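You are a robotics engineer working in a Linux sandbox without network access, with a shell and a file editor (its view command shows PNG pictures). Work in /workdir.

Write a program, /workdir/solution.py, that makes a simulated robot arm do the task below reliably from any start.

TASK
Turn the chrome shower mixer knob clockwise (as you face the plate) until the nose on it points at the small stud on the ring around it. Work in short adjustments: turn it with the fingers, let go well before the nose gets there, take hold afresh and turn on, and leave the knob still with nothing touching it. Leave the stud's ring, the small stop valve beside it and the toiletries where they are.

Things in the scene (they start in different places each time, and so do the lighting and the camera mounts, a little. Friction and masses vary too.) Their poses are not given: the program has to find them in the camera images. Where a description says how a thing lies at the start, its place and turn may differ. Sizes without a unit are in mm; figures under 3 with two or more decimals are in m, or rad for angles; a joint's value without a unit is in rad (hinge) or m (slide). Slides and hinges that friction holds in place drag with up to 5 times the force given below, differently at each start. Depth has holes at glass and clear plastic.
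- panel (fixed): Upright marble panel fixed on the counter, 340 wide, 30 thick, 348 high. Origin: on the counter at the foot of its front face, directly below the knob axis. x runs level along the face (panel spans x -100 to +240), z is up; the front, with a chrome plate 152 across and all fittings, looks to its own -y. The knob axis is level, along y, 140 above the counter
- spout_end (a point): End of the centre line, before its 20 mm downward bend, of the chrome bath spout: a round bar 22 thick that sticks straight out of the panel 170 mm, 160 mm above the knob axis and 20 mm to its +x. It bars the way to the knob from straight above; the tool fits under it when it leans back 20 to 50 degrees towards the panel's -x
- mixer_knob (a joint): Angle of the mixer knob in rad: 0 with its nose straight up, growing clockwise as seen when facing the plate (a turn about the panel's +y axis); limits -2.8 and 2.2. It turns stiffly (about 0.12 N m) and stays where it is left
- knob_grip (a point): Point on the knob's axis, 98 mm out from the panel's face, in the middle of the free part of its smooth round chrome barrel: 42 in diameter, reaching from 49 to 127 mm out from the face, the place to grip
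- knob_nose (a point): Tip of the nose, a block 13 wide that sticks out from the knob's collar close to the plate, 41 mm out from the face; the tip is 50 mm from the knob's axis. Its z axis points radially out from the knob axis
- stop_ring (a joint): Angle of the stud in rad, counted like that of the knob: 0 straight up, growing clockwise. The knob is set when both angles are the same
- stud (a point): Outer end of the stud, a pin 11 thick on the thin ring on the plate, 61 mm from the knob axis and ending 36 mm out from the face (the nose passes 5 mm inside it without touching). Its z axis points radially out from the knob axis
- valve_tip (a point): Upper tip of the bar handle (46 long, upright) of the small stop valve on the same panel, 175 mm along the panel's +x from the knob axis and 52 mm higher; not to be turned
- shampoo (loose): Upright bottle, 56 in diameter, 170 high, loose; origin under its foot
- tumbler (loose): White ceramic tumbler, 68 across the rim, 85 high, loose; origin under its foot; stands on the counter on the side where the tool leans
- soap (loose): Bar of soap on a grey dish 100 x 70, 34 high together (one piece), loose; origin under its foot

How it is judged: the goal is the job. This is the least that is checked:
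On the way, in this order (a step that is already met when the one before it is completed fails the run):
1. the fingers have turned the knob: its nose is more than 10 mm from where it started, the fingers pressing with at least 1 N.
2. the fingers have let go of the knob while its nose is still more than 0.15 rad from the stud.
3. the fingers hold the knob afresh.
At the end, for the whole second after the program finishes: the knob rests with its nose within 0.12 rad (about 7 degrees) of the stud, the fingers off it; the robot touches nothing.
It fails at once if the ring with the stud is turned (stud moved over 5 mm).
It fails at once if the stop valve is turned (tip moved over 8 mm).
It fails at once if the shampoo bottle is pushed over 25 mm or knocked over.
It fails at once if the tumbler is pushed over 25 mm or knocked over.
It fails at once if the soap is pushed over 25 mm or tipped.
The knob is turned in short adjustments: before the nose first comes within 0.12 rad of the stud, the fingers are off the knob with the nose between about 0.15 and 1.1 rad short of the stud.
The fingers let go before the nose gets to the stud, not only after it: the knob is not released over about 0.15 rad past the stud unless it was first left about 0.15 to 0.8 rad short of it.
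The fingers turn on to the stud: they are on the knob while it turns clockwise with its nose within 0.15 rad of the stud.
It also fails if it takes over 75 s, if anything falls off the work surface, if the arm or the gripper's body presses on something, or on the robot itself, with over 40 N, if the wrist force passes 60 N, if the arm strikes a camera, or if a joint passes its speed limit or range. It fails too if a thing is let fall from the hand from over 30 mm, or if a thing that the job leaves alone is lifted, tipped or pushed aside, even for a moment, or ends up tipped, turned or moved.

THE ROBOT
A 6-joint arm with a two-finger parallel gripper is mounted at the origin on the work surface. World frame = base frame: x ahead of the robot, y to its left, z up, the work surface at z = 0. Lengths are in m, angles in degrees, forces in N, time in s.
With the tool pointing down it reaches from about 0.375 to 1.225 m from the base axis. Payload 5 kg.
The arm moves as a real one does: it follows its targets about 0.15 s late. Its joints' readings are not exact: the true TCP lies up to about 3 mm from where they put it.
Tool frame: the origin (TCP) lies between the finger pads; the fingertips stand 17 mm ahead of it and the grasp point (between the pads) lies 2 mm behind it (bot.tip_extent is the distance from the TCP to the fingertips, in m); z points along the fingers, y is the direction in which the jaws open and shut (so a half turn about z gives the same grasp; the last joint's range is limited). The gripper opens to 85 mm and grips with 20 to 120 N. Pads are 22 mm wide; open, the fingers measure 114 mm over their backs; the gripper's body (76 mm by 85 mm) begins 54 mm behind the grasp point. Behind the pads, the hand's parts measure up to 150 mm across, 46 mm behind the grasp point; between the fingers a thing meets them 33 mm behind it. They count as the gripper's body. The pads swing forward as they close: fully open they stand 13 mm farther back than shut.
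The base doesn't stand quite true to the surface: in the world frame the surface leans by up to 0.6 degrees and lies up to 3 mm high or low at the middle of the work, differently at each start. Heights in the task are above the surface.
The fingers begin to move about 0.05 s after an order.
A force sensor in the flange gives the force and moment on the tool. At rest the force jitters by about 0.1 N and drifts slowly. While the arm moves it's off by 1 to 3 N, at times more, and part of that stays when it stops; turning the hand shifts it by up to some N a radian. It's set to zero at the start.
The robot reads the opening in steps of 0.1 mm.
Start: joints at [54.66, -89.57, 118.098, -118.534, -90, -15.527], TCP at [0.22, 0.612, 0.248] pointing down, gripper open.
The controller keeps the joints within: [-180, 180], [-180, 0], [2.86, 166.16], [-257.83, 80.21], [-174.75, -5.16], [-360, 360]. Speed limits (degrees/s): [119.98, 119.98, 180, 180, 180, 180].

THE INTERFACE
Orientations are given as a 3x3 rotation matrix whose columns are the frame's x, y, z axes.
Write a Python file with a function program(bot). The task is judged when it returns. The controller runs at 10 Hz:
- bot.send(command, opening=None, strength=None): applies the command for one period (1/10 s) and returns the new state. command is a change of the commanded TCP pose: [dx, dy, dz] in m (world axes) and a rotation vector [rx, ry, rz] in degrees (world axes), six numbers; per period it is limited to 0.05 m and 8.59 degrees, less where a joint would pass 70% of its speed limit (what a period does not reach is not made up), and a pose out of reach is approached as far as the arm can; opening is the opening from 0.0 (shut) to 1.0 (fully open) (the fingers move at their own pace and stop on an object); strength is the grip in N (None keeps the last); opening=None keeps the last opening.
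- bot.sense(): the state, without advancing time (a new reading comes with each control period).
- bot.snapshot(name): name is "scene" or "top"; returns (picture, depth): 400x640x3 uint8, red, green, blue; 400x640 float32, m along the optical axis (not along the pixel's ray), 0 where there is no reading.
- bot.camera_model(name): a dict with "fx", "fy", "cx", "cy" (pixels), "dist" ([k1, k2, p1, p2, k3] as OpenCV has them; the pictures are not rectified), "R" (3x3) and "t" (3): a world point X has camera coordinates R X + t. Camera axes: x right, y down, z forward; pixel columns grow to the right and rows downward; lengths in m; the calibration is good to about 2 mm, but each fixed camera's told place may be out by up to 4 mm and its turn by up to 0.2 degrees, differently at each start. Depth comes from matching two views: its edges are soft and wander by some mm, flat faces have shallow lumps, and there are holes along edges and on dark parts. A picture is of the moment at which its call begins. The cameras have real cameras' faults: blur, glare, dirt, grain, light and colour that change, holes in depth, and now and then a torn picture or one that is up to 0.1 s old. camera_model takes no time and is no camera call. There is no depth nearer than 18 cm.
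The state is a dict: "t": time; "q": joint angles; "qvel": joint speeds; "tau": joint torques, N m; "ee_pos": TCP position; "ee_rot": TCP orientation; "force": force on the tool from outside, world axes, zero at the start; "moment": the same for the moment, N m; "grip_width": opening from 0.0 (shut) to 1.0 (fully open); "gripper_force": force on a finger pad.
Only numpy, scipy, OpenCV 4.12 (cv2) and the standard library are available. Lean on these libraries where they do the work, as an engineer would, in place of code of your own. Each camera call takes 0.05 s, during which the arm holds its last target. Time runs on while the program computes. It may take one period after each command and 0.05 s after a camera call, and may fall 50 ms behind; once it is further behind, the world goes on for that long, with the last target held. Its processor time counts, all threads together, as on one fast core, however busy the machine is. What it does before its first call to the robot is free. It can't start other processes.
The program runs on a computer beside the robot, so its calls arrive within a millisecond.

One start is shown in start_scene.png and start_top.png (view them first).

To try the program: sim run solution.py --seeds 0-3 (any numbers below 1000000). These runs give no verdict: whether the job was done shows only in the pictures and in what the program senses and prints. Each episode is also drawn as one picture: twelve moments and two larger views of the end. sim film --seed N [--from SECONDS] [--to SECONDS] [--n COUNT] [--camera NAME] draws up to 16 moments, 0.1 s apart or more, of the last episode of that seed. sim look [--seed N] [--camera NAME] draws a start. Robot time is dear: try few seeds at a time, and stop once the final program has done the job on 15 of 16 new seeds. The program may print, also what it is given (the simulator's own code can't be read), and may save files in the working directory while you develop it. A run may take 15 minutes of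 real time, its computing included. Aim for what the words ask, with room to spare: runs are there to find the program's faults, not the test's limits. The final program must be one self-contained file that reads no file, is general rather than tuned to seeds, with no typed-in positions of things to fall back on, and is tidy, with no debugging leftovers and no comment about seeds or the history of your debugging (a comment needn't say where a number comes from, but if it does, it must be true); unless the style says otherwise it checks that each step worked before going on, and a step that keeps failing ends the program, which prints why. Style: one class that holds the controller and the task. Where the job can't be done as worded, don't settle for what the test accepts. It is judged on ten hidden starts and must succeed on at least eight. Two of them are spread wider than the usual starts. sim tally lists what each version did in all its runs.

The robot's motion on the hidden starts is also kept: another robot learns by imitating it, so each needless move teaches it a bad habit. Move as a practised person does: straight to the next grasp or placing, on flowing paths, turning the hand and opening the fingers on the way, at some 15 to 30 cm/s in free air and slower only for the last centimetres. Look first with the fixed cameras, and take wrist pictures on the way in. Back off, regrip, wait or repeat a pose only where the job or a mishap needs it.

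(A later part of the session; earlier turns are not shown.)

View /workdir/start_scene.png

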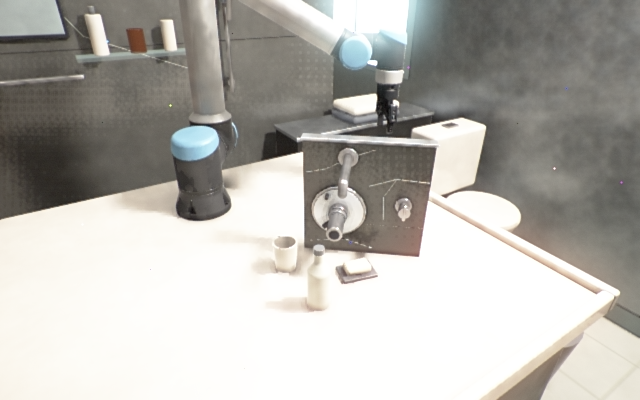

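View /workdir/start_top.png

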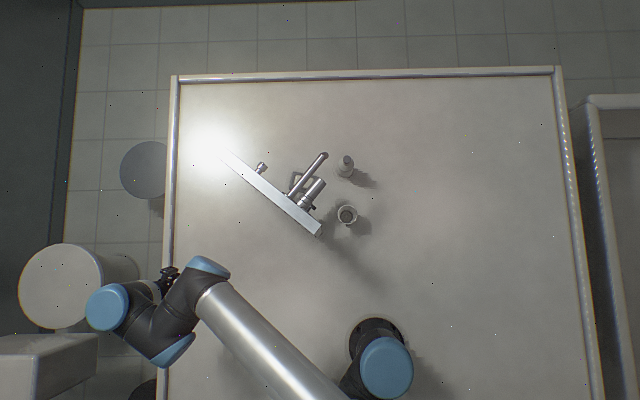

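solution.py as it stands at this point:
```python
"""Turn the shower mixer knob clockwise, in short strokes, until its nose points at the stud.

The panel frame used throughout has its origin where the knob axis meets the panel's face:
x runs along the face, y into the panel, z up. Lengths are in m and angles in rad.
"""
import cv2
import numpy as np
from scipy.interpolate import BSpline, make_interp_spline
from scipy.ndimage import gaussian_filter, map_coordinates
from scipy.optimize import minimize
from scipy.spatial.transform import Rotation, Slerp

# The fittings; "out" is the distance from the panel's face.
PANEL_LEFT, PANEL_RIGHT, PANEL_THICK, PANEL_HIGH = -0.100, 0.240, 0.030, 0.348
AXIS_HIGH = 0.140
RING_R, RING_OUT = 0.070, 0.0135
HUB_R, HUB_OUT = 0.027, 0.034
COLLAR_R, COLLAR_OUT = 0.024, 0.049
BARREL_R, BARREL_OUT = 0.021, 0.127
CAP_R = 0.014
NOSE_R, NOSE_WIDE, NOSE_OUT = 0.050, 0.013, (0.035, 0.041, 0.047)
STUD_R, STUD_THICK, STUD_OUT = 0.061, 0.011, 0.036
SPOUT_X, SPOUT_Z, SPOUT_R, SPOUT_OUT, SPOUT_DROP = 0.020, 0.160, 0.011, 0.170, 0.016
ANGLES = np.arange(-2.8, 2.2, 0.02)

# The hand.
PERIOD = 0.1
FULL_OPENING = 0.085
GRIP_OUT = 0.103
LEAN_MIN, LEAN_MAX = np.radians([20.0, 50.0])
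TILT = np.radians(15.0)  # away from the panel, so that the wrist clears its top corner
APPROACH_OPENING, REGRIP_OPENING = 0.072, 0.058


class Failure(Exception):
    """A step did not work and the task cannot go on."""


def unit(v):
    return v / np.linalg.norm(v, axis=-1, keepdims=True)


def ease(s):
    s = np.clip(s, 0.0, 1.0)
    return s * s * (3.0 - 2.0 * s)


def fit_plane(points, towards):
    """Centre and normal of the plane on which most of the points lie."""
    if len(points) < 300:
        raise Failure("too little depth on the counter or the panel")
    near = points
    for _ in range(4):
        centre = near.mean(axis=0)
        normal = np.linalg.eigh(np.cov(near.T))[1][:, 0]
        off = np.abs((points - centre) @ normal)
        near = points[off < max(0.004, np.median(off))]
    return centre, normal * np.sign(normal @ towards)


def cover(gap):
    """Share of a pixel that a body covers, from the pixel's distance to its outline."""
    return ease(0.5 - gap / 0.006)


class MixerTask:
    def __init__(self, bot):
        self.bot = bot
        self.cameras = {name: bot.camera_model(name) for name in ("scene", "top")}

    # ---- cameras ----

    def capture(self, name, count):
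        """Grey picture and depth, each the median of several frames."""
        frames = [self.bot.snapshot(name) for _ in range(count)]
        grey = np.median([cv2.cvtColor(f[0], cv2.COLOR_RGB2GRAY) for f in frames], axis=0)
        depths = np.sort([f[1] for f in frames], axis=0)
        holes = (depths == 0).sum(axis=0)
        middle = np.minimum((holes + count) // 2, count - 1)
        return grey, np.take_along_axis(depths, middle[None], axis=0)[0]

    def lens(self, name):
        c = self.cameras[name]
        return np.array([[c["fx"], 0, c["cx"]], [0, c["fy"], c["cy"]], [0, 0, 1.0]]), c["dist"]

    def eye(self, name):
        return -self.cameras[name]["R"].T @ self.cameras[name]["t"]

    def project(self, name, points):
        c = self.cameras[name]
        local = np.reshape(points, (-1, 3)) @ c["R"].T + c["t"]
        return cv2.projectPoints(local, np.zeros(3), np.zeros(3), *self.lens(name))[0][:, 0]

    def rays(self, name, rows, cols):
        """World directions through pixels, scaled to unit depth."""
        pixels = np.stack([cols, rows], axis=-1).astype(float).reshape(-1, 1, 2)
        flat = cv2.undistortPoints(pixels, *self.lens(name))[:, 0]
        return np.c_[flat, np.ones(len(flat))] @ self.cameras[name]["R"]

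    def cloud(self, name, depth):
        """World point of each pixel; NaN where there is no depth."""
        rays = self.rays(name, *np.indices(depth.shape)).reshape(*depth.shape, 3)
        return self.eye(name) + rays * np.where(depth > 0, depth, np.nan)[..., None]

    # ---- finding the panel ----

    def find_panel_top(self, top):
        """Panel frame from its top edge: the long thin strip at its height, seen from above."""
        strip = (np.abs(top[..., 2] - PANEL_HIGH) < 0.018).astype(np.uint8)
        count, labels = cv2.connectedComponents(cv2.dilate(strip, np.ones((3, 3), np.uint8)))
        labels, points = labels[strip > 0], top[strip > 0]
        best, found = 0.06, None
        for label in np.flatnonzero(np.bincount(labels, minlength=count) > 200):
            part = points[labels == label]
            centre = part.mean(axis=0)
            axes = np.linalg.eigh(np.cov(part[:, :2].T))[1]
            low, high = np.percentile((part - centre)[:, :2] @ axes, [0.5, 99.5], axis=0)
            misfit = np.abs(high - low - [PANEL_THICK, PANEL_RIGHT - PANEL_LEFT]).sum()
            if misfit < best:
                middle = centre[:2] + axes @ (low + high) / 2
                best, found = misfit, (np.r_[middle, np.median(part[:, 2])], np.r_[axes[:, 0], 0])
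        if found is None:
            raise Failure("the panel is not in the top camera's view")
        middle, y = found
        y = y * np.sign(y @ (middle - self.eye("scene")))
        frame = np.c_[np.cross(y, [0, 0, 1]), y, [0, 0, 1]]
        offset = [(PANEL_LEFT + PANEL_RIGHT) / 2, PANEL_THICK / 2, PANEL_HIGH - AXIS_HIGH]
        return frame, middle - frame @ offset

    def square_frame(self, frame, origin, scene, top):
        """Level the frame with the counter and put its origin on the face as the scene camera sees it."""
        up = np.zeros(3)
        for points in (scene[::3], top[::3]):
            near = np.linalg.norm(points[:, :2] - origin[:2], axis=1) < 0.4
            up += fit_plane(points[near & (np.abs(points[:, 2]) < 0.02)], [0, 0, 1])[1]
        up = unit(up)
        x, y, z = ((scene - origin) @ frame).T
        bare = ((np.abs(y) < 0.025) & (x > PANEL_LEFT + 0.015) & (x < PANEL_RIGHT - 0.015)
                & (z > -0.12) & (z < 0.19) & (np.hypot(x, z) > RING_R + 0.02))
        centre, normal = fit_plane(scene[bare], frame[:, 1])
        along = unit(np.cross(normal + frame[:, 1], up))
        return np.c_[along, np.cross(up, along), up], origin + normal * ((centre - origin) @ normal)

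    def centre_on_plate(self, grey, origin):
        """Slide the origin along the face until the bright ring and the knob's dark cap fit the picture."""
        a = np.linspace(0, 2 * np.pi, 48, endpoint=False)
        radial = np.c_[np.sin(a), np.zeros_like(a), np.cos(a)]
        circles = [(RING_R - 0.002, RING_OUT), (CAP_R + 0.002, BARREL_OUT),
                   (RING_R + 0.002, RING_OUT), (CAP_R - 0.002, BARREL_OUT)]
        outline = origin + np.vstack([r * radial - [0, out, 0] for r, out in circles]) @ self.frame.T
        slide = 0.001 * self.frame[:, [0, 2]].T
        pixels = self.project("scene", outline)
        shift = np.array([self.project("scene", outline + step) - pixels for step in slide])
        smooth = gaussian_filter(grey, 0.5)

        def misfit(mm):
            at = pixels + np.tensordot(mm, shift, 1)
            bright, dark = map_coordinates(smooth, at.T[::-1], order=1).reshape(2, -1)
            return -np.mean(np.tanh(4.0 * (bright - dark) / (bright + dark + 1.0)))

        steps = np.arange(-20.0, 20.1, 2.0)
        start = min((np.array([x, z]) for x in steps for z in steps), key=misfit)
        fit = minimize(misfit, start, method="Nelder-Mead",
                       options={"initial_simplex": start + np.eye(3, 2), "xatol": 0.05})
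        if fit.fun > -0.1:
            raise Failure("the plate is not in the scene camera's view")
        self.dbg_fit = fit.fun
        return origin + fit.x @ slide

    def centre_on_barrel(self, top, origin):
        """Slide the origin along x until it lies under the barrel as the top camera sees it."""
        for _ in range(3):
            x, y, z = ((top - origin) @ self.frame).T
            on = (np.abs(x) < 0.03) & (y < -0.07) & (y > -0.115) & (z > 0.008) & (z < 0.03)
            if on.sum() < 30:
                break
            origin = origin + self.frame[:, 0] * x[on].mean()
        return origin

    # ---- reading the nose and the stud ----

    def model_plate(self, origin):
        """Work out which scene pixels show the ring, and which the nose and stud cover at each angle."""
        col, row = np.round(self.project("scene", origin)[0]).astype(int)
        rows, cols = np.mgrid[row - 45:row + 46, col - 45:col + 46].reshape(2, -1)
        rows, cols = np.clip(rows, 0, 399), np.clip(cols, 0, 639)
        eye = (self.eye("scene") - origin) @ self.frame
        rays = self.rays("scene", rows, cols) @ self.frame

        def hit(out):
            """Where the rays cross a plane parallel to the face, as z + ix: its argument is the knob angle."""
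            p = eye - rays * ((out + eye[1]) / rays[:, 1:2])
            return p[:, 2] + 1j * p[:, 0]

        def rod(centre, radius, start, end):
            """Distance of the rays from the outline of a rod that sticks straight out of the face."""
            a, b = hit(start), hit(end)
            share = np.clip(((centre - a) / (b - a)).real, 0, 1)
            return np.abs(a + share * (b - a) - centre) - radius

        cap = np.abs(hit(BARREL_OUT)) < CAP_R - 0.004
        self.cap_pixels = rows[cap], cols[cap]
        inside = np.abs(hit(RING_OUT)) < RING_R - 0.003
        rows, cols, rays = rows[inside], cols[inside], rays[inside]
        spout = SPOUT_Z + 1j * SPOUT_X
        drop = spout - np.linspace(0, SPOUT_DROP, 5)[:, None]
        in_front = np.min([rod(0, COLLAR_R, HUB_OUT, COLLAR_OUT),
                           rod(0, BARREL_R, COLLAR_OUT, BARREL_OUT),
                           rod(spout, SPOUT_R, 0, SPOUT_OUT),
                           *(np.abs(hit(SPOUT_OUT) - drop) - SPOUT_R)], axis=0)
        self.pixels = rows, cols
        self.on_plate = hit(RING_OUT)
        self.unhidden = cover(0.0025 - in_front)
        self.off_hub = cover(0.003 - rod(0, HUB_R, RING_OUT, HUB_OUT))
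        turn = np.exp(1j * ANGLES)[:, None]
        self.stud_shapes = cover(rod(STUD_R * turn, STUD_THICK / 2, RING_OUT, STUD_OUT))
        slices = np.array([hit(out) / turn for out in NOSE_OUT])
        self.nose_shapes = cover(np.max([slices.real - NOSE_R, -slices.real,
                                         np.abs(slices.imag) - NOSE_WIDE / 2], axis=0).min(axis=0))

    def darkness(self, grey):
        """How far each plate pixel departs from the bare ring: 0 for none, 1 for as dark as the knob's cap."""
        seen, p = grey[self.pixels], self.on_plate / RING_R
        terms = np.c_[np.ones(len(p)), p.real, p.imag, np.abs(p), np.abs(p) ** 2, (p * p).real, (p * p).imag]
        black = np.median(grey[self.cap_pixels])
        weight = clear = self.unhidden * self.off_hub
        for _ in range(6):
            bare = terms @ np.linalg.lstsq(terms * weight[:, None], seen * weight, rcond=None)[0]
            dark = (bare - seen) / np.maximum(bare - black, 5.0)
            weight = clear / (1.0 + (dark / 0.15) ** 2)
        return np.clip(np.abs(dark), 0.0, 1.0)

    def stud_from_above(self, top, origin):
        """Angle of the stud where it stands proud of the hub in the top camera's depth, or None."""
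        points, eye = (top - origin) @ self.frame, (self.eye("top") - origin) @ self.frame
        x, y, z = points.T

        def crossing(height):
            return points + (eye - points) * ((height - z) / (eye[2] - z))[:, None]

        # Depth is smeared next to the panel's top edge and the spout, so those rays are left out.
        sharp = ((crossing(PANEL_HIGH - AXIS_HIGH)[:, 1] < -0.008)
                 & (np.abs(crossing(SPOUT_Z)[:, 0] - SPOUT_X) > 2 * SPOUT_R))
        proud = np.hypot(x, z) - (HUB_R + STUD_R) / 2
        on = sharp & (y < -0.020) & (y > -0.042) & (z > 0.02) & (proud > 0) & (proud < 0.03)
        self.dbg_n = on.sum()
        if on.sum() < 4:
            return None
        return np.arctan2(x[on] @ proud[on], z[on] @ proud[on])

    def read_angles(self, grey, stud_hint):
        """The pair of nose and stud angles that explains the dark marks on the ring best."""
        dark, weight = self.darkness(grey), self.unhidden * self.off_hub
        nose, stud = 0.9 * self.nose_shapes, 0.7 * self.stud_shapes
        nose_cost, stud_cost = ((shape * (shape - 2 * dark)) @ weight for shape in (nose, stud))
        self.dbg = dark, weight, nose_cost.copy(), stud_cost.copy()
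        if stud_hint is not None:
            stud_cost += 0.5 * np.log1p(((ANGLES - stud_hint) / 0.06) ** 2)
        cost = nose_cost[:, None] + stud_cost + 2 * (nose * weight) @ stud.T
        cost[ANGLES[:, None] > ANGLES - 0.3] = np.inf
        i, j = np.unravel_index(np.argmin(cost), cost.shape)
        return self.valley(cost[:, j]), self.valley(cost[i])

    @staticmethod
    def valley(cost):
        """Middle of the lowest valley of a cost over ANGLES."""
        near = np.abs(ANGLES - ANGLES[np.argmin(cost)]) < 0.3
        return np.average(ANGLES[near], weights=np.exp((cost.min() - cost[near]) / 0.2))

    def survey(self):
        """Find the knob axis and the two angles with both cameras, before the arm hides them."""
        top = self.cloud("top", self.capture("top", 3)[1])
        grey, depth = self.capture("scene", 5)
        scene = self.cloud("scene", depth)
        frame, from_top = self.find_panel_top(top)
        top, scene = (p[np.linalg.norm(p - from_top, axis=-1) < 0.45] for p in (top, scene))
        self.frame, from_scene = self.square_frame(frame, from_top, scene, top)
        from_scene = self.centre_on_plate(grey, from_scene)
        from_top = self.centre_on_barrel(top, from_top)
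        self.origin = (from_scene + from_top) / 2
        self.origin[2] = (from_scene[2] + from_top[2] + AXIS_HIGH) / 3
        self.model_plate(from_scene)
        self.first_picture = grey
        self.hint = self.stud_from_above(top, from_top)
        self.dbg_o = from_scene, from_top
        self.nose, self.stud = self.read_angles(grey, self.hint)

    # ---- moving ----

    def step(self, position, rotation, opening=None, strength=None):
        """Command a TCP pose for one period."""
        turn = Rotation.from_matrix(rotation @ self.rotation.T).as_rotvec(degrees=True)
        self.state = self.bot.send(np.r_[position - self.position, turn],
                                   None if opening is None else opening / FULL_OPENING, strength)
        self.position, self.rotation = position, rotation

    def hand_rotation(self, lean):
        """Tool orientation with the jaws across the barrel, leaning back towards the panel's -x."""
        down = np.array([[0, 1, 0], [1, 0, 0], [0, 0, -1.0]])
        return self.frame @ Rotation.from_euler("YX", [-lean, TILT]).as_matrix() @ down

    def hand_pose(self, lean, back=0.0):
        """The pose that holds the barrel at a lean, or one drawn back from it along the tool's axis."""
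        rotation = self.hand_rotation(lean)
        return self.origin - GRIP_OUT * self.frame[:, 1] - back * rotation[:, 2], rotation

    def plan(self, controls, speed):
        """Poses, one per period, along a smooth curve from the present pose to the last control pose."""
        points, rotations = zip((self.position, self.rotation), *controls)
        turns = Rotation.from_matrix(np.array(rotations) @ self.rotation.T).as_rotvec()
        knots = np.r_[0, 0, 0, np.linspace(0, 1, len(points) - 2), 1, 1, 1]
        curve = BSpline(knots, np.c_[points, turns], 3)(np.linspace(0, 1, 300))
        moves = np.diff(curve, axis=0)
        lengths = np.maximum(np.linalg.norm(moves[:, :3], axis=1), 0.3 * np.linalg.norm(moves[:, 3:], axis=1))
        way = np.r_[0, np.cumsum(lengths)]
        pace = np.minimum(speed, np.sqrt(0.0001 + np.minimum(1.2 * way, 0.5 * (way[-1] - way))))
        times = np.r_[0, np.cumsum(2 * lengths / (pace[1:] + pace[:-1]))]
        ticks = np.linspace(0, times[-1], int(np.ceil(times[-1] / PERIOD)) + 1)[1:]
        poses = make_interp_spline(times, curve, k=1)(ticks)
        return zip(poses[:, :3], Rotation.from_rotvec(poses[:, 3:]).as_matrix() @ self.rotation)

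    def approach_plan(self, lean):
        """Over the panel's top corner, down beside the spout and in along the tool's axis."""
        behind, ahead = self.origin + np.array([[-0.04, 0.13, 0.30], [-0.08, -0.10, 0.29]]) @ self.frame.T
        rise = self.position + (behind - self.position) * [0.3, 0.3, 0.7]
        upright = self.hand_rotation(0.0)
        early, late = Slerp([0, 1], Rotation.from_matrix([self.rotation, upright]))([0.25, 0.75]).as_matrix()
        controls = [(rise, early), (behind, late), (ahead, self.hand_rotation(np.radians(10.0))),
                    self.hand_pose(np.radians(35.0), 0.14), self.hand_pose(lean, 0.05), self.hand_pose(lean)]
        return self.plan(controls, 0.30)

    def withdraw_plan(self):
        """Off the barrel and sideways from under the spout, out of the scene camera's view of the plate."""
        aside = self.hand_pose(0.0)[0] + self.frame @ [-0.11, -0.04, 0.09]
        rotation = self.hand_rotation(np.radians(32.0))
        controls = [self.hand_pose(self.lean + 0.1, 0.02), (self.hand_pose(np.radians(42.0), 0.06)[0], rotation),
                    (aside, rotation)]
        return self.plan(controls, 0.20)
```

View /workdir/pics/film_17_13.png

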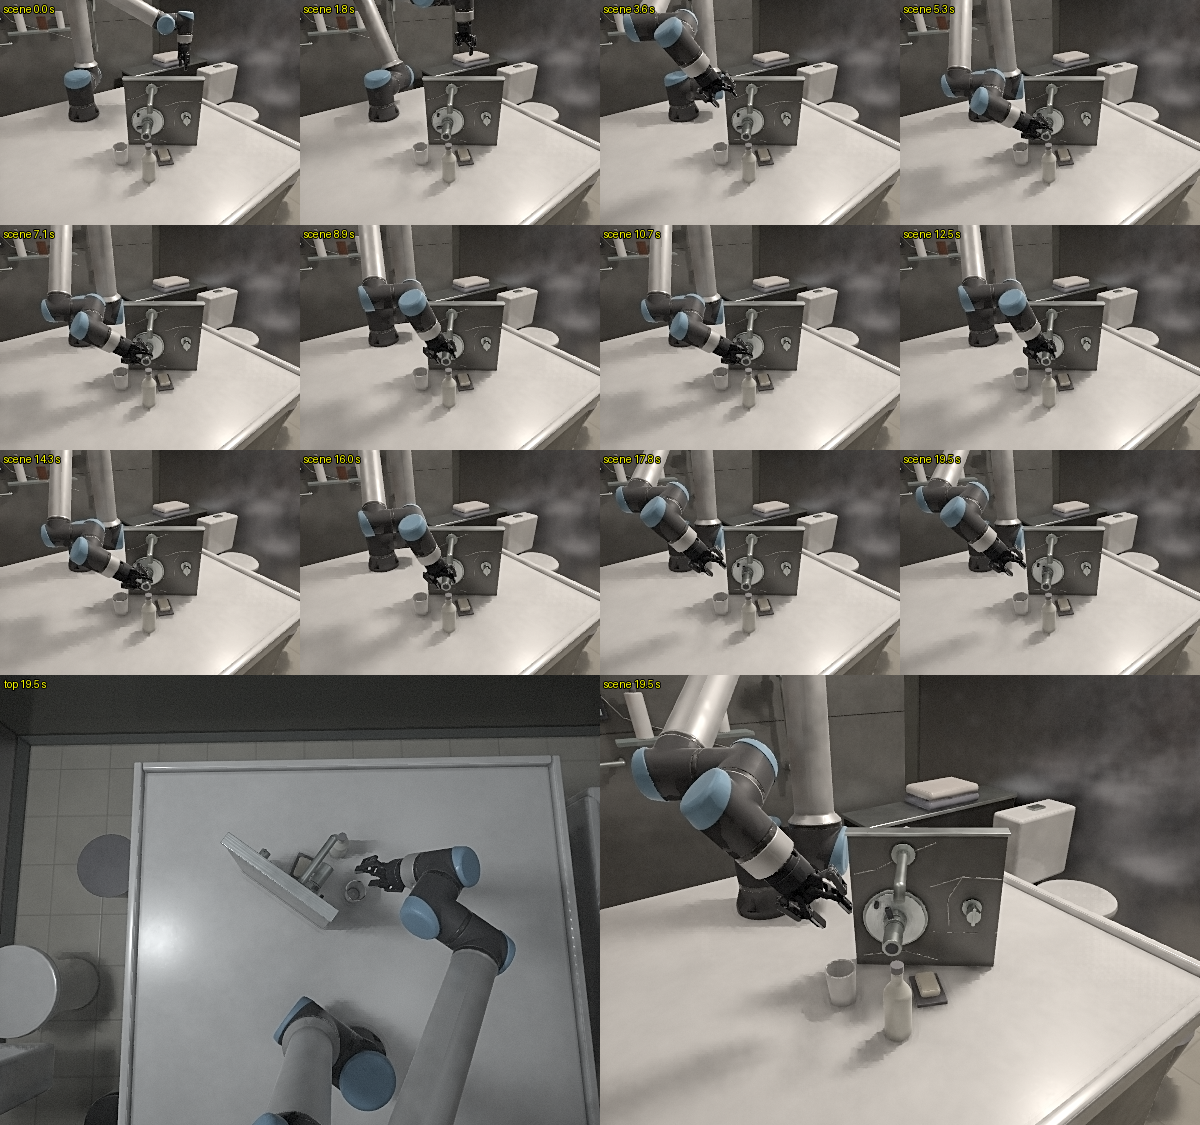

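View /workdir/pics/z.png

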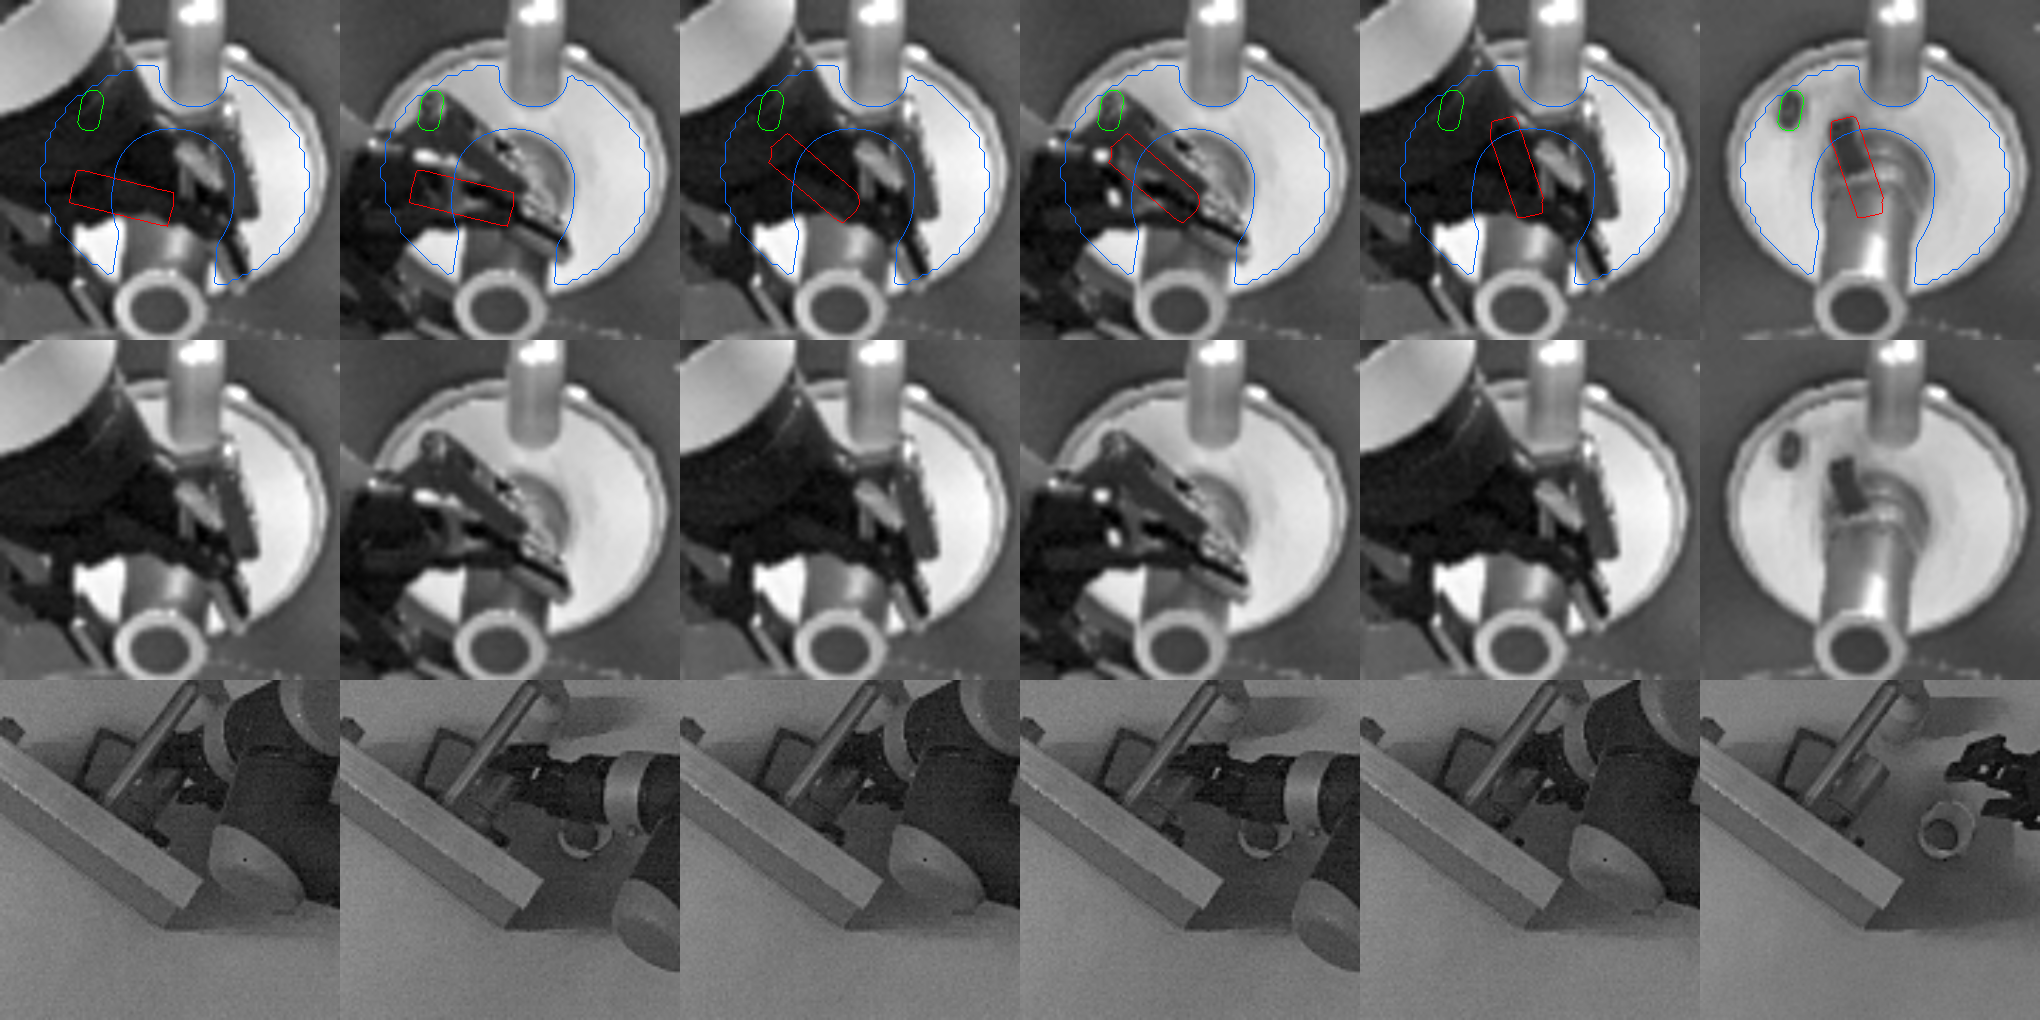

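```bash
cd /workdir; cat > solution.py <<'E'
"""Turn the shower mixer knob clockwise, in short strokes, until its nose points at the stud.

The fixed cameras give the knob's axis and the angles of nose and stud. The hand takes the barrel
from the side, centres itself on it by touch and swings about its axis. The hand hides the nose
meanwhile, so the strokes are counted up and the result is checked by camera once it has withdrawn.

The panel frame has its origin where the knob's axis meets the panel's face: x runs along the face,
y into the panel, z up. Lengths are in m, angles in rad, forces in N.
"""
import cv2
import numpy as np
from scipy.interpolate import BSpline, make_interp_spline
from scipy.ndimage import gaussian_filter, map_coordinates
from scipy.optimize import minimize
from scipy.spatial.transform import Rotation, Slerp

# The fittings; OUT is a distance from the panel's face.
PANEL_LEFT, PANEL_RIGHT, PANEL_THICK, PANEL_HIGH = -0.100, 0.240, 0.030, 0.348
AXIS_HIGH = 0.140
RING_R, RING_OUT = 0.070, 0.0135
HUB_R, HUB_OUT = 0.027, 0.034
COLLAR_R, COLLAR_OUT = 0.024, 0.049
BARREL_R, BARREL_OUT = 0.021, 0.127
CAP_R = 0.014
NOSE_R, NOSE_WIDE, NOSE_OUT = 0.050, 0.013, (0.035, 0.041, 0.047)
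STUD_R, STUD_THICK, STUD_OUT = 0.061, 0.011, 0.036
SPOUT_X, SPOUT_Z, SPOUT_R, SPOUT_OUT, SPOUT_DROP = 0.020, 0.160, 0.011, 0.170, 0.016
ANGLES = np.arange(-2.8, 2.2, 0.02)

# The hand.
PERIOD = 0.1
FULL_OPENING, APPROACH_OPENING, REGRIP_OPENING = 0.085, 0.068, 0.056
LIGHT_GRIP, FIRM_GRIP = 20.0, 65.0
GRIP_OUT = 0.103
MIDDLE_LEAN, LONGEST_STROKE = np.radians([35.0, 30.0])
TILT = np.radians(15.0)  # away from the panel, so that the wrist clears its top corner
STIFFNESS = 18000.0  # N/m, of the hand pushed sideways by the barrel
TOUCH_FORCE, BUMP_FORCE, JAM_FORCE = 4.0, 28.0, 48.0

CLOSE_ENOUGH = 0.06
TRIES = 3


class Failure(Exception):
    """A step did not work."""


def unit(v):
    return v / np.linalg.norm(v)


def ease(s):
    s = np.clip(s, 0.0, 1.0)
    return s * s * (3.0 - 2.0 * s)


def cover(gap):
    """Share of a pixel that a body covers, from the pixel's distance outside its outline."""
    return ease(0.5 - gap / 0.006)


def valley(cost):
    """Middle of the lowest valley of a cost over ANGLES."""
    near = np.abs(ANGLES - ANGLES[np.argmin(cost)]) < 0.3
    return np.average(ANGLES[near], weights=np.exp((cost.min() - cost[near]) / 0.2))


def fit_plane(points, towards):
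    """Centre and normal of the plane on which most of the points lie."""
    if len(points) < 300:
        raise Failure("too little depth on the counter or the panel")
    near = points
    for _ in range(4):
        centre = near.mean(axis=0)
        normal = np.linalg.eigh(np.cov(near.T))[1][:, 0]
        off = np.abs((points - centre) @ normal)
        near = points[off < max(0.004, np.median(off))]
    return centre, normal * np.sign(normal @ towards)


class MixerTask:
    def __init__(self, bot):
        self.bot = bot
        self.cameras = {name: bot.camera_model(name) for name in ("scene", "top")}
        self.state = bot.sense()
        self.position, self.rotation = self.state["ee_pos"], self.state["ee_rot"]  # as commanded
        self.force_zero = np.zeros(3)
        self.frame = self.origin = None
        self.origin_covariance = 0.004 ** 2 * np.eye(3)
        self.nose = self.stud = self.lean = None
        self.give = np.zeros(3)  # how far the gripping hand has yielded to the pads' pull, tool axes

    # ---- cameras ----

    def capture(self, name, count):
        """Grey picture and depth, each the median of several frames."""
        frames = [self.bot.snapshot(name) for _ in range(count)]
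        grey = np.median([cv2.cvtColor(f[0], cv2.COLOR_RGB2GRAY) for f in frames], axis=0)
        depths = np.sort([f[1] for f in frames], axis=0)
        holes = (depths == 0).sum(axis=0)
        middle = np.minimum((holes + count) // 2, count - 1)
        return grey, np.take_along_axis(depths, middle[None], axis=0)[0]

    def lens(self, name):
        c = self.cameras[name]
        return np.array([[c["fx"], 0, c["cx"]], [0, c["fy"], c["cy"]], [0, 0, 1.0]]), c["dist"]

    def eye(self, name):
        return -self.cameras[name]["R"].T @ self.cameras[name]["t"]

    def project(self, name, points):
        c = self.cameras[name]
        local = np.reshape(points, (-1, 3)) @ c["R"].T + c["t"]
        return cv2.projectPoints(local, np.zeros(3), np.zeros(3), *self.lens(name))[0][:, 0]

    def rays(self, name, rows, cols):
        """World directions through pixels, scaled to unit depth."""
        pixels = np.stack([cols, rows], axis=-1).astype(float).reshape(-1, 1, 2)
        flat = cv2.undistortPoints(pixels, *self.lens(name))[:, 0]
        return np.c_[flat, np.ones(len(flat))] @ self.cameras[name]["R"]

    def cloud(self, name, depth):
        """World point of each pixel; NaN where there is no depth."""
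        rays = self.rays(name, *np.indices(depth.shape)).reshape(*depth.shape, 3)
        return self.eye(name) + rays * np.where(depth > 0, depth, np.nan)[..., None]

    # ---- finding the knob's axis ----

    def find_panel_top(self, top):
        """Panel frame from its top edge: the long thin strip at its height, seen from above."""
        strip = (np.abs(top[..., 2] - PANEL_HIGH) < 0.018).astype(np.uint8)
        labels = cv2.connectedComponents(cv2.dilate(strip, np.ones((3, 3), np.uint8)))[1]
        labels, points = labels[strip > 0], top[strip > 0]
        best, found = 0.06, None
        for label in np.flatnonzero(np.bincount(labels) > 200):
            part = points[labels == label]
            centre = part.mean(axis=0)
            axes = np.linalg.eigh(np.cov(part[:, :2].T))[1]
            low, high = np.percentile((part - centre)[:, :2] @ axes, [0.5, 99.5], axis=0)
            misfit = np.abs(high - low - [PANEL_THICK, PANEL_RIGHT - PANEL_LEFT]).sum()
            if misfit < best:
                middle = centre[:2] + axes @ (low + high) / 2
                best, found = misfit, (np.r_[middle, np.median(part[:, 2])], np.r_[axes[:, 0], 0])
        if found is None:
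            raise Failure("the panel is not in the top camera's view")
        middle, y = found
        y = y * np.sign(y @ (middle - self.eye("scene")))
        frame = np.c_[np.cross(y, [0, 0, 1]), y, [0, 0, 1]]
        offset = [(PANEL_LEFT + PANEL_RIGHT) / 2, PANEL_THICK / 2, PANEL_HIGH - AXIS_HIGH]
        return frame, middle - frame @ offset

    def square_frame(self, frame, origin, scene, top):
        """Level the frame with the counter and put its origin on the face that the scene camera sees."""
        up = unit(sum(fit_plane(p[np.abs(p[:, 2]) < 0.02], [0, 0, 1])[1] for p in (scene[::3], top[::3])))
        x, y, z = ((scene - origin) @ frame).T
        bare = ((np.abs(y) < 0.025) & (x > PANEL_LEFT + 0.015) & (x < PANEL_RIGHT - 0.015)
                & (z > -0.12) & (z < 0.19) & (np.hypot(x, z) > RING_R + 0.02))
        centre, normal = fit_plane(scene[bare], frame[:, 1])
        along = unit(np.cross(normal + frame[:, 1], up))
        return np.c_[along, np.cross(up, along), up], origin + normal * ((centre - origin) @ normal)

    def centre_on_plate(self, grey, origin):
        """Slide the origin along the face until the bright ring and the knob's dark cap fit the picture."""
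        a = np.linspace(0, 2 * np.pi, 48, endpoint=False)
        radial = np.c_[np.sin(a), np.zeros_like(a), np.cos(a)]
        circles = [(RING_R - 0.002, RING_OUT), (CAP_R + 0.002, BARREL_OUT),
                   (RING_R + 0.002, RING_OUT), (CAP_R - 0.002, BARREL_OUT)]
        outline = origin + np.vstack([r * radial - [0, out, 0] for r, out in circles]) @ self.frame.T
        slide = 0.001 * self.frame[:, [0, 2]].T
        pixels = self.project("scene", outline)
        shift = np.array([self.project("scene", outline + step) - pixels for step in slide])
        smooth = gaussian_filter(grey, 0.5)

        def misfit(mm):
            at = pixels + np.tensordot(mm, shift, 1)
            bright, dark = map_coordinates(smooth, at.T[::-1], order=1).reshape(2, -1)
            return -np.mean(np.tanh(4.0 * (bright - dark) / (bright + dark + 1.0)))

        steps = np.arange(-24.0, 24.1, 2.0)
        start = min((np.array([x, z]) for x in steps for z in steps), key=misfit)
        fit = minimize(misfit, start, method="Nelder-Mead",
                       options={"initial_simplex": start + np.eye(3, 2), "xatol": 0.05})
        if fit.fun > -0.1:
            raise Failure("the plate is not in the scene camera's view")
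        return origin + fit.x @ slide

    def centre_on_barrel(self, top, origin):
        """Slide the origin along x until it lies in line with the barrel that the top camera sees."""
        for _ in range(3):
            x, y, z = ((top - origin) @ self.frame).T
            on = (np.abs(x) < 0.03) & (y < -0.07) & (y > -0.115) & (z > 0.008) & (z < 0.03)
            if on.sum() > 30:
                origin = origin + self.frame[:, 0] * x[on].mean()
        return origin

    # ---- reading the nose and the stud ----

    def model_plate(self, origin):
        """Work out which scene pixels show the ring, and which the nose and stud cover at each angle."""
        col, row = np.round(self.project("scene", origin)[0]).astype(int)
        rows, cols = np.mgrid[max(row - 50, 0):min(row + 50, 400), max(col - 50, 0):min(col + 50, 640)]
        rows, cols = rows.ravel(), cols.ravel()
        eye = (self.eye("scene") - origin) @ self.frame
        rays = self.rays("scene", rows, cols) @ self.frame

        def hit(out):
            """Where the rays cross a plane parallel to the face, as z + ix: its argument runs clockwise."""
            p = eye - rays * ((out + eye[1]) / rays[:, 1:2])
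            return p[:, 2] + 1j * p[:, 0]

        def rod(centre, radius, start, end):
            """Distance of the rays outside a rod that sticks straight out of the face."""
            a, b = hit(start), hit(end)
            share = np.clip(((centre - a) / (b - a)).real, 0, 1)
            return np.abs(a + share * (b - a) - centre) - radius

        cap, marble = np.abs(hit(BARREL_OUT)) < CAP_R - 0.004, np.abs(np.abs(hit(0)) - 0.088) < 0.005
        self.dark_patches = [(rows[patch], cols[patch]) for patch in (cap, marble)]
        inside = np.abs(hit(RING_OUT)) < RING_R - 0.003
        rows, cols, rays = rows[inside], cols[inside], rays[inside]
        spout = SPOUT_Z + 1j * SPOUT_X
        drop = spout - np.linspace(0, SPOUT_DROP, 5)[:, None]
        in_front = np.min([rod(0, COLLAR_R, HUB_OUT, COLLAR_OUT),
                           rod(0, BARREL_R, COLLAR_OUT, BARREL_OUT),
                           rod(spout, SPOUT_R, 0, SPOUT_OUT),
                           *(np.abs(hit(SPOUT_OUT) - drop) - SPOUT_R)], axis=0)
        self.pixels = rows, cols
        self.unhidden = cover(0.0025 - in_front)
        self.on_ring = self.unhidden * cover(0.003 - rod(0, HUB_R, RING_OUT, HUB_OUT))
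        p = hit(RING_OUT) / RING_R
        r = np.maximum(np.abs(p), 0.5)
        self.shading_terms = np.c_[np.ones(len(p)), p.real, p.imag, r, r * r, (p * p).real, (p * p).imag]
        turn = np.exp(1j * ANGLES)[:, None]
        self.stud_shapes = cover(rod(STUD_R * turn, STUD_THICK / 2, RING_OUT, STUD_OUT))
        slices = np.array([hit(out) / turn for out in NOSE_OUT])
        self.nose_shapes = cover(np.max([slices.real - NOSE_R, -slices.real,
                                         np.abs(slices.imag) - NOSE_WIDE / 2], axis=0).min(axis=0))

    def darkness(self, grey):
        """The plate's pixels with the lighting taken out: 0 like the bare ring, 1 like the knob's dark cap."""
        seen, terms, weight = grey[self.pixels], self.shading_terms, self.on_ring
        black = min(np.median(grey[patch]) for patch in self.dark_patches)
        for _ in range(6):
            bare = terms @ np.linalg.lstsq(terms * weight[:, None], seen * weight, rcond=None)[0]
            dark = (bare - seen) / np.maximum(bare - black, 5.0)
            weight = self.on_ring / (1.0 + (dark / 0.15) ** 2)
        return np.clip(dark, -1.0, 1.0)

    def stud_from_above(self, top, origin):
        """Angle of the stud where it stands proud of the hub in the top camera's depth, or None."""
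        points, eye = (top - origin) @ self.frame, (self.eye("top") - origin) @ self.frame
        x, y, z = points.T

        def crossing(height):
            return points + (eye - points) * ((height - z) / (eye[2] - z))[:, None]

        # Depth is smeared next to the panel's top edge and the spout, so those rays are left out.
        sharp = ((crossing(PANEL_HIGH - AXIS_HIGH)[:, 1] < -0.008)
                 & (np.abs(crossing(SPOUT_Z)[:, 0] - SPOUT_X) > 2 * SPOUT_R))
        proud = np.hypot(x, z) - (HUB_R + STUD_R) / 2
        on = sharp & (y < -0.020) & (y > -0.042) & (z > 0.02) & (proud > 0) & (proud < 0.03)
        return np.arctan2(x[on] @ proud[on], z[on] @ proud[on]) if on.sum() >= 4 else None

    def read_angles(self, stud_hint):
        """The nose and stud angles that explain the marks on the ring best.

        Bare ring counts against an angle too, so a part that is not seen is placed behind the spout
        or the barrel; the hint from above and a liking for the shorter turn settle it there.
        """
        marks = np.abs(self.first_darkness)  # a glint on the stud is a mark as well
        nose, stud = 0.9 * self.nose_shapes, 0.7 * self.stud_shapes
        nose_cost, stud_cost = ((shape * (shape - 2 * marks)) @ self.on_ring for shape in (nose, stud))
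        if stud_hint is not None:
            stud_cost += 0.5 * np.log1p(((ANGLES - stud_hint) / 0.06) ** 2)
        turn = ANGLES - ANGLES[:, None]
        cost = nose_cost[:, None] + stud_cost + 2 * (nose * self.on_ring) @ stud.T + turn
        cost[turn < 0.3] = np.inf
        i, j = np.unravel_index(np.argmin(cost), cost.shape)
        if min(nose_cost[i], 0) + min(stud_cost[j], 0) > -2.0 and stud_hint is None:
            raise Failure("neither the nose nor the stud can be seen")
        return valley(cost[:, j]), valley(cost[i])

    def survey(self):
        """Find the knob's axis and the two angles with both cameras, before the arm hides them."""
        top = self.cloud("top", self.capture("top", 3)[1])
        grey, depth = self.capture("scene", 5)
        scene = self.cloud("scene", depth)
        frame, from_top = self.find_panel_top(top)
        top, scene = (p[np.linalg.norm(p - from_top, axis=-1) < 0.42] for p in (top, scene))
        self.frame, from_scene = self.square_frame(frame, from_top, scene, top)
        from_scene = self.centre_on_plate(grey, from_scene)
        from_top = self.centre_on_barrel(top, from_top)
        if np.linalg.norm(from_scene - from_top) > 0.025:
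            raise Failure("the two cameras disagree on where the knob is")
        self.origin = (from_scene + from_top) / 2
        self.origin[2] = (from_scene[2] + from_top[2] + AXIS_HIGH) / 3
        self.model_plate(from_scene)
        self.first_darkness = self.darkness(grey)
        self.nose, self.stud = self.read_angles(self.stud_from_above(top, from_top))

    def find_nose_again(self):
        """The nose's angle from what has darkened since the survey; the counted angle if it is hidden."""
        dark = self.darkness(self.capture("scene", 3)[0])
        before = np.maximum(self.first_darkness, 0.0)
        expected = before + self.nose_shapes * np.maximum(0.9 - before, 0.0)
        cost = (expected - np.maximum(dark, 0.0)) ** 2 @ self.unhidden
        return valley(cost + 0.3 * np.log1p(((ANGLES - self.nose) / 0.08) ** 2))

    # ---- moving ----

    def step(self, pose, opening=None, strength=None, force_limit=BUMP_FORCE):
        """Command a TCP pose for one period."""
        position, rotation = pose
        turn = Rotation.from_matrix(rotation @ self.rotation.T).as_rotvec(degrees=True)
        self.state = self.bot.send(np.r_[position - self.position, turn],
                                   None if opening is None else opening / FULL_OPENING, strength)
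        self.position, self.rotation = pose
        if np.linalg.norm(self.force()) > force_limit:
            self.bot.send(np.zeros(6), APPROACH_OPENING / FULL_OPENING)
            raise Failure(f"the hand met a force of {np.linalg.norm(self.force()):.0f} N")

    def force(self):
        return self.state["force"] - self.force_zero

    def opening(self):
        return self.state["grip_width"] * FULL_OPENING

    def measured_lean(self):
        jaws = self.state["ee_rot"][:, 1] @ self.frame
        return np.arctan2(jaws[2], jaws[0])

    def hand_rotation(self, lean):
        """Tool orientation with the jaws across the barrel, leaning back towards the panel's -x."""
        down = np.array([[0, 1, 0], [1, 0, 0], [0, 0, -1.0]])
        return self.frame @ Rotation.from_euler("YX", [-lean, TILT]).as_matrix() @ down

    def hand_pose(self, lean, back=0.0):
        """The pose that holds the barrel at a lean, or one drawn back from it along the tool's axis."""
        rotation = self.hand_rotation(lean)
        return self.origin - GRIP_OUT * self.frame[:, 1] + rotation @ (self.give - [0, 0, back]), rotation

    def glide(self, controls, speed, opening=None):
        """Follow a smooth curve, shaped by control poses, from the present pose to the last of them."""
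        points, rotations = zip((self.position, self.rotation), *controls)
        start = self.rotation
        turns = Rotation.from_matrix(np.array(rotations) @ start.T).as_rotvec()
        knots = np.r_[0, 0, 0, np.linspace(0, 1, len(points) - 2), 1, 1, 1]
        curve = BSpline(knots, np.c_[points, turns], 3)(np.linspace(0, 1, 300))
        shifts, swings = np.linalg.norm(np.diff(curve, axis=0).reshape(-1, 2, 3), axis=2).T
        lengths = np.maximum(shifts, 0.3 * swings)
        way = np.r_[0, np.cumsum(lengths)]
        pace = np.minimum(speed, np.sqrt(0.0001 + np.minimum(1.2 * way, 0.5 * (way[-1] - way))))
        times = np.r_[0, np.cumsum(2 * lengths / (pace[1:] + pace[:-1]))]
        ticks = np.linspace(0, times[-1], int(np.ceil(times[-1] / PERIOD)) + 1)[1:]
        for pose in make_interp_spline(times, curve, k=1)(ticks):
            self.step((pose[:3], Rotation.from_rotvec(pose[3:]).as_matrix() @ start), opening)

    def reach_over_panel(self, lean):
        """Over the panel's top corner, down beside the spout and in along the tool's axis.

        The hand leans only on the way down, which keeps the wrist away from the robot's base.
        """
        behind, ahead = self.origin + np.array([[-0.04, 0.13, 0.30], [-0.08, -0.10, 0.29]]) @ self.frame.T
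        rise = self.position + (behind - self.position) * [0.3, 0.3, 0.7]
        ends = Rotation.from_matrix([self.rotation, self.hand_rotation(0.0)])
        early, late = Slerp([0, 1], ends)([0.25, 0.75]).as_matrix()
        self.glide([(rise, early), (behind, late), (ahead, self.hand_rotation(np.radians(10.0))),
                    self.hand_pose(MIDDLE_LEAN, 0.14), self.hand_pose(lean, 0.05), self.hand_pose(lean)],
                   0.30, APPROACH_OPENING)
        self.lean = lean

    def reach_from_aside(self, lean):
        self.glide([self.hand_pose(np.radians(42.0), 0.08), self.hand_pose(lean, 0.04), self.hand_pose(lean)],
                   0.20)
        self.lean = lean

    def withdraw(self):
        """Off the barrel and sideways from under the spout, out of the scene camera's view of the plate."""
        sight = (self.eye("scene") - self.origin) @ self.frame
        aside = self.origin + self.frame @ [-0.115 - 0.14 * sight[0] / sight[1], -0.14, 0.09]
        rotation = self.hand_rotation(np.radians(32.0))
        self.glide([self.hand_pose(self.lean + 0.1, 0.02), (self.hand_pose(np.radians(42.0), 0.06)[0], rotation),
                    (aside, rotation)], 0.20, APPROACH_OPENING)

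    # ---- working the knob ----

    def feel_axis(self):
        """Correct the knob's axis from the sideways push on the fingers, as a Kalman filter does."""
        jaws = self.state["ee_rot"][:, 1]
        push, slack = self.force() @ jaws, max(self.opening() / 2 - BARREL_R, 0.0)
        if slack > 0 and abs(push) < TOUCH_FORCE:
            return
        off = (self.state["ee_pos"] - self.origin) @ jaws + push / STIFFNESS + np.sign(push) * slack
        covariance = self.origin_covariance + 0.0003 ** 2 * np.eye(3)
        gain = covariance @ jaws / (jaws @ covariance @ jaws + 0.0005 ** 2)
        self.origin = self.origin + gain * off
        self.origin_covariance = covariance - np.outer(gain, jaws @ covariance)

    def grip_step(self, lean, opening=None, strength=None):
        """One period with the fingers on the barrel, yielding to it so that the pads need not slide."""
        self.feel_axis()
        if self.holding():
            pull = self.force() @ self.state["ee_rot"] * [1, 0, 1]
            self.give = np.clip(self.give + 8e-6 * pull, -0.003, 0.003)
        self.step(self.hand_pose(lean), opening, strength, JAM_FORCE)
        self.lean = lean

    def holding(self):
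        return abs(self.opening() - 2 * BARREL_R) < 0.004 and self.state["gripper_force"] > 10.0

    def settle(self):
        """Let the hand, which follows its targets late, arrive around the barrel."""
        for _ in range(10):
            self.step(self.hand_pose(self.lean))
            if (np.linalg.norm(self.state["ee_pos"] - self.position) < 0.003
                    and abs(self.measured_lean() - self.lean) < 0.02):
                self.force_zero = self.state["force"]
                return
        raise Failure("the hand did not arrive at the knob")

    def feel_for_barrel(self):
        """Close lightly and gradually, moving the hand over to whichever side touches first."""
        for opening in np.arange(self.opening() - 0.008, 2 * BARREL_R - 0.003, -0.004):
            self.grip_step(self.lean, opening, LIGHT_GRIP)

    def take_hold(self):
        for _ in range(8):
            self.grip_step(self.lean, 0.0, FIRM_GRIP)
            if self.holding() and self.state["gripper_force"] > 0.8 * FIRM_GRIP:
                return
        self.let_go()
        raise Failure("the fingers did not close on the barrel")

    def swing(self, lean, pace):
        """Leans, one per period, that ease from the present one to the given one at a mean pace in rad/s."""
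        count = max(4, int(np.ceil(abs(lean - self.lean) / (pace * PERIOD))))
        return self.lean + (lean - self.lean) * ease(np.arange(1, count + 1) / count)

    def turn_to(self, lean):
        """Swing the gripping hand about the knob's axis and count the turn."""
        before = self.measured_lean()
        for between in self.swing(lean, 0.55):
            self.grip_step(between)
        for _ in range(5):
            if abs(self.measured_lean() - lean) < 0.01:
                break
            self.grip_step(lean)
        if not self.holding():
            raise Failure("the fingers lost the barrel")
        self.nose += before - self.measured_lean()

    def let_go(self):
        for _ in range(8):
            self.step(self.hand_pose(self.lean), REGRIP_OPENING, force_limit=JAM_FORCE)
            if self.opening() > 2 * BARREL_R + 0.002:
                self.give = np.zeros(3)
                return
        raise Failure("the fingers did not open")

    def swing_back(self, lean):
        for between in self.swing(lean, 0.75):
            self.step(self.hand_pose(between))
        self.lean = lean
        self.settle()

    def adjust(self, reach, fewest_strokes):
        """Reach for the knob, bring the nose to the stud in equal strokes, withdraw and look."""
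        count = max(fewest_strokes, int(np.ceil(abs(self.stud - self.nose) / LONGEST_STROKE)))
        for left in range(count, 0, -1):
            stroke = np.clip((self.stud - self.nose) / left, -LONGEST_STROKE, LONGEST_STROKE)
            if left == count:
                reach(MIDDLE_LEAN + stroke / 2)
                self.settle()
                self.feel_for_barrel()
            else:
                self.swing_back(MIDDLE_LEAN + stroke / 2)
            self.retry(self.take_hold)
            self.turn_to(self.measured_lean() - stroke)
            self.let_go()
        self.withdraw()
        self.nose = self.find_nose_again()

    @staticmethod
    def retry(action):
        for _ in range(TRIES - 1):
            try:
                return action()
            except Failure as reason:
                print(f"Trying again: {reason}.")
        return action()

    def run(self):
        self.retry(self.survey)
        print(f"Nose at {self.nose:.2f} rad, stud at {self.stud:.2f} rad.")
        self.adjust(self.reach_over_panel, fewest_strokes=2)
        for _ in range(TRIES):
            if abs(self.stud - self.nose) <= CLOSE_ENOUGH:
                break
            print(f"Correcting by {self.stud - self.nose:.2f} rad.")
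            self.adjust(self.reach_from_aside, fewest_strokes=1)
        if abs(self.stud - self.nose) > CLOSE_ENOUGH:
            raise Failure(f"the nose is still {self.stud - self.nose:.2f} rad from the stud")
        print(f"Done: the nose is seen {self.nose - self.stud:+.2f} rad from the stud.")


def program(bot):
    try:
        MixerTask(bot).run()
    except Failure as reason:
        print(f"Stopped: {reason}.")
E
cat > hook.txt <<'E'

_Base=MixerTask
class MixerTask(_Base):
    def capture(s,name,count):
        r=_Base.capture(s,name,count);s.__dict__.setdefault('pics',[]).append((name,r));return r
    def survey(s):
        _Base.survey(s);s.n0=s.nose;s.o0=s.origin.copy();s.log=[];s.looks=[]
        s.origin=s.origin+s.frame@np.array(OFFSET);s.nose+=NOSEOFF
    def find_nose_again(s):
        r=_Base.find_nose_again(s);print('counted %.3f seen %.3f stud %.3f'%(s.nose,r,s.stud),'axis shift',(1e3*(s.origin-s.o0)@s.frame).round(1));s.looks.append((s.nose,r));return r
    def step(s,*a,**k):
        import sys
        try:_Base.step(s,*a,**k)
        finally:
            st=s.state;R=st['ee_rot']
            s.log.append('%-16s %.2f F %s w %.1f g %.0f lean %.1f o %s give %s'%(sys._getframe(2 if sys._getframe(1).f_code.co_name=='grip_step' else 1).f_code.co_name,st['t'],(s.force()@R).round(1),st['grip_width']*85,st['gripper_force'],np.degrees(s.measured_lean()),(1e3*(s.origin-s.o0)@s.frame).round(1),(1e3*s.give).round(1)))
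    def run(s):
        import pickle,glob
        try:_Base.run(s)
        finally:
            d=dict(s.__dict__);d.pop('bot');k=len(glob.glob('/workdir/runs/*.pk'));pickle.dump(d,open('/workdir/runs/%d.pk'%k,'wb'));print('saved',k)
E
mkdir -p runs; cat > mk.sh <<'E'
cat solution.py hook.txt > dev.py; echo "OFFSET=$1;NOSEOFF=$2" >> dev.py
E
cat > show.py <<'E'
import sys,pickle
print('\n'.join(l for l in pickle.load(open('runs/%s.pk'%sys.argv[1],'rb'))['log'] if not l.startswith('glide')))
E
sh mk.sh "[.005,0,.002]" 0; sim run dev.py --seeds 10; python3 show.py 0
```

```text
seed 10: stopped at 5.92 s: the force at the wrist passed 60 N (5.92 s, 0.2 s of it while the program computed)
  peaks (forces smoothed over 0.04 s; joint_speed as a share of its limit): {'wrist_N': 62.55, 'joint_speed': 0.42}
  printed:
    Nose at -2.20 rad, stud at -0.42 rad.
    saved 0
seed 10 drawn, picture: /workdir/pics/film_18_10.png
1 run
settle           4.50 F [-2.5 -0.8  0.8] w 68.0 g 0 lean 47.8 o [5. 0. 2.] give [0. 0. 0.]
feel_for_barrel  4.60 F [-0.3 -0.1  0.1] w 62.2 g 0 lean 47.8 o [5. 0. 2.] give [0. 0. 0.]
feel_for_barrel  4.70 F [ 0.3 -0.6 -0.1] w 56.3 g 0 lean 47.8 o [5. 0. 2.] give [0. 0. 0.]
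feel_for_barrel  4.80 F [ 0.5 -0.6 -0. ] w 52.3 g 0 lean 47.8 o [5. 0. 2.] give [0. 0. 0.]
feel_for_barrel  4.90 F [ -0.3 -20.5 -19.9] w 48.6 g 10 lean 47.7 o [5. 0. 2.] give [0. 0. 0.]
feel_for_barrel  5.00 F [ -3.9 -31.1 -28.8] w 45.4 g 16 lean 47.6 o [ 1.6  0.  -1.7] give [0. 0. 0.]
feel_for_barrel  5.10 F [ -0.1 -13.4 -25.4] w 41.4 g 19 lean 47.6 o [ 1.5  0.  -1.9] give [-0.   0.  -0.2]
take_hold        5.20 F [  4.6  -1.  -16.2] w 40.5 g 63 lean 47.8 o [ 1.5  0.  -1.8] give [-0.   0.  -0.4]
turn_to          5.30 F [ 0.2  3.  -3. ] w 40.4 g 65 lean 47.7 o [ 1.6  0.  -1.6] give [ 0.   0.  -0.6]
turn_to          5.40 F [-3.3  3.1  3.7] w 40.4 g 66 lean 47.0 o [ 1.7  0.  -1.5] give [ 0.   0.  -0.6]
turn_to          5.50 F [-1.1  0.7 -2.3] w 40.4 g 66 lean 45.3 o [ 1.8  0.  -1.5] give [-0.   0.  -0.6]
turn_to          5.60 F [  3.9  -3.9 -15. ] w 40.4 g 68 lean 42.4 o [ 1.7  0.  -1.5] give [-0.   0.  -0.6]
turn_to          5.70 F [  1.8  -6.9 -13.1] w 40.4 g 68 lean 38.8 o [ 1.1  0.  -1.1] give [ 0.   0.  -0.7]
turn_to          5.80 F [-14.5  -1.9  19. ] w 40.3 g 68 lean 34.7 o [ 0.3  0.  -0.5] give [ 0.   0.  -0.8]
turn_to          5.90 F [-35.6  11.   59.2] w 40.2 g 73 lean 30.8 o [ 0.3  0.  -0.4] give [-0.1  0.  -0.6]
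```

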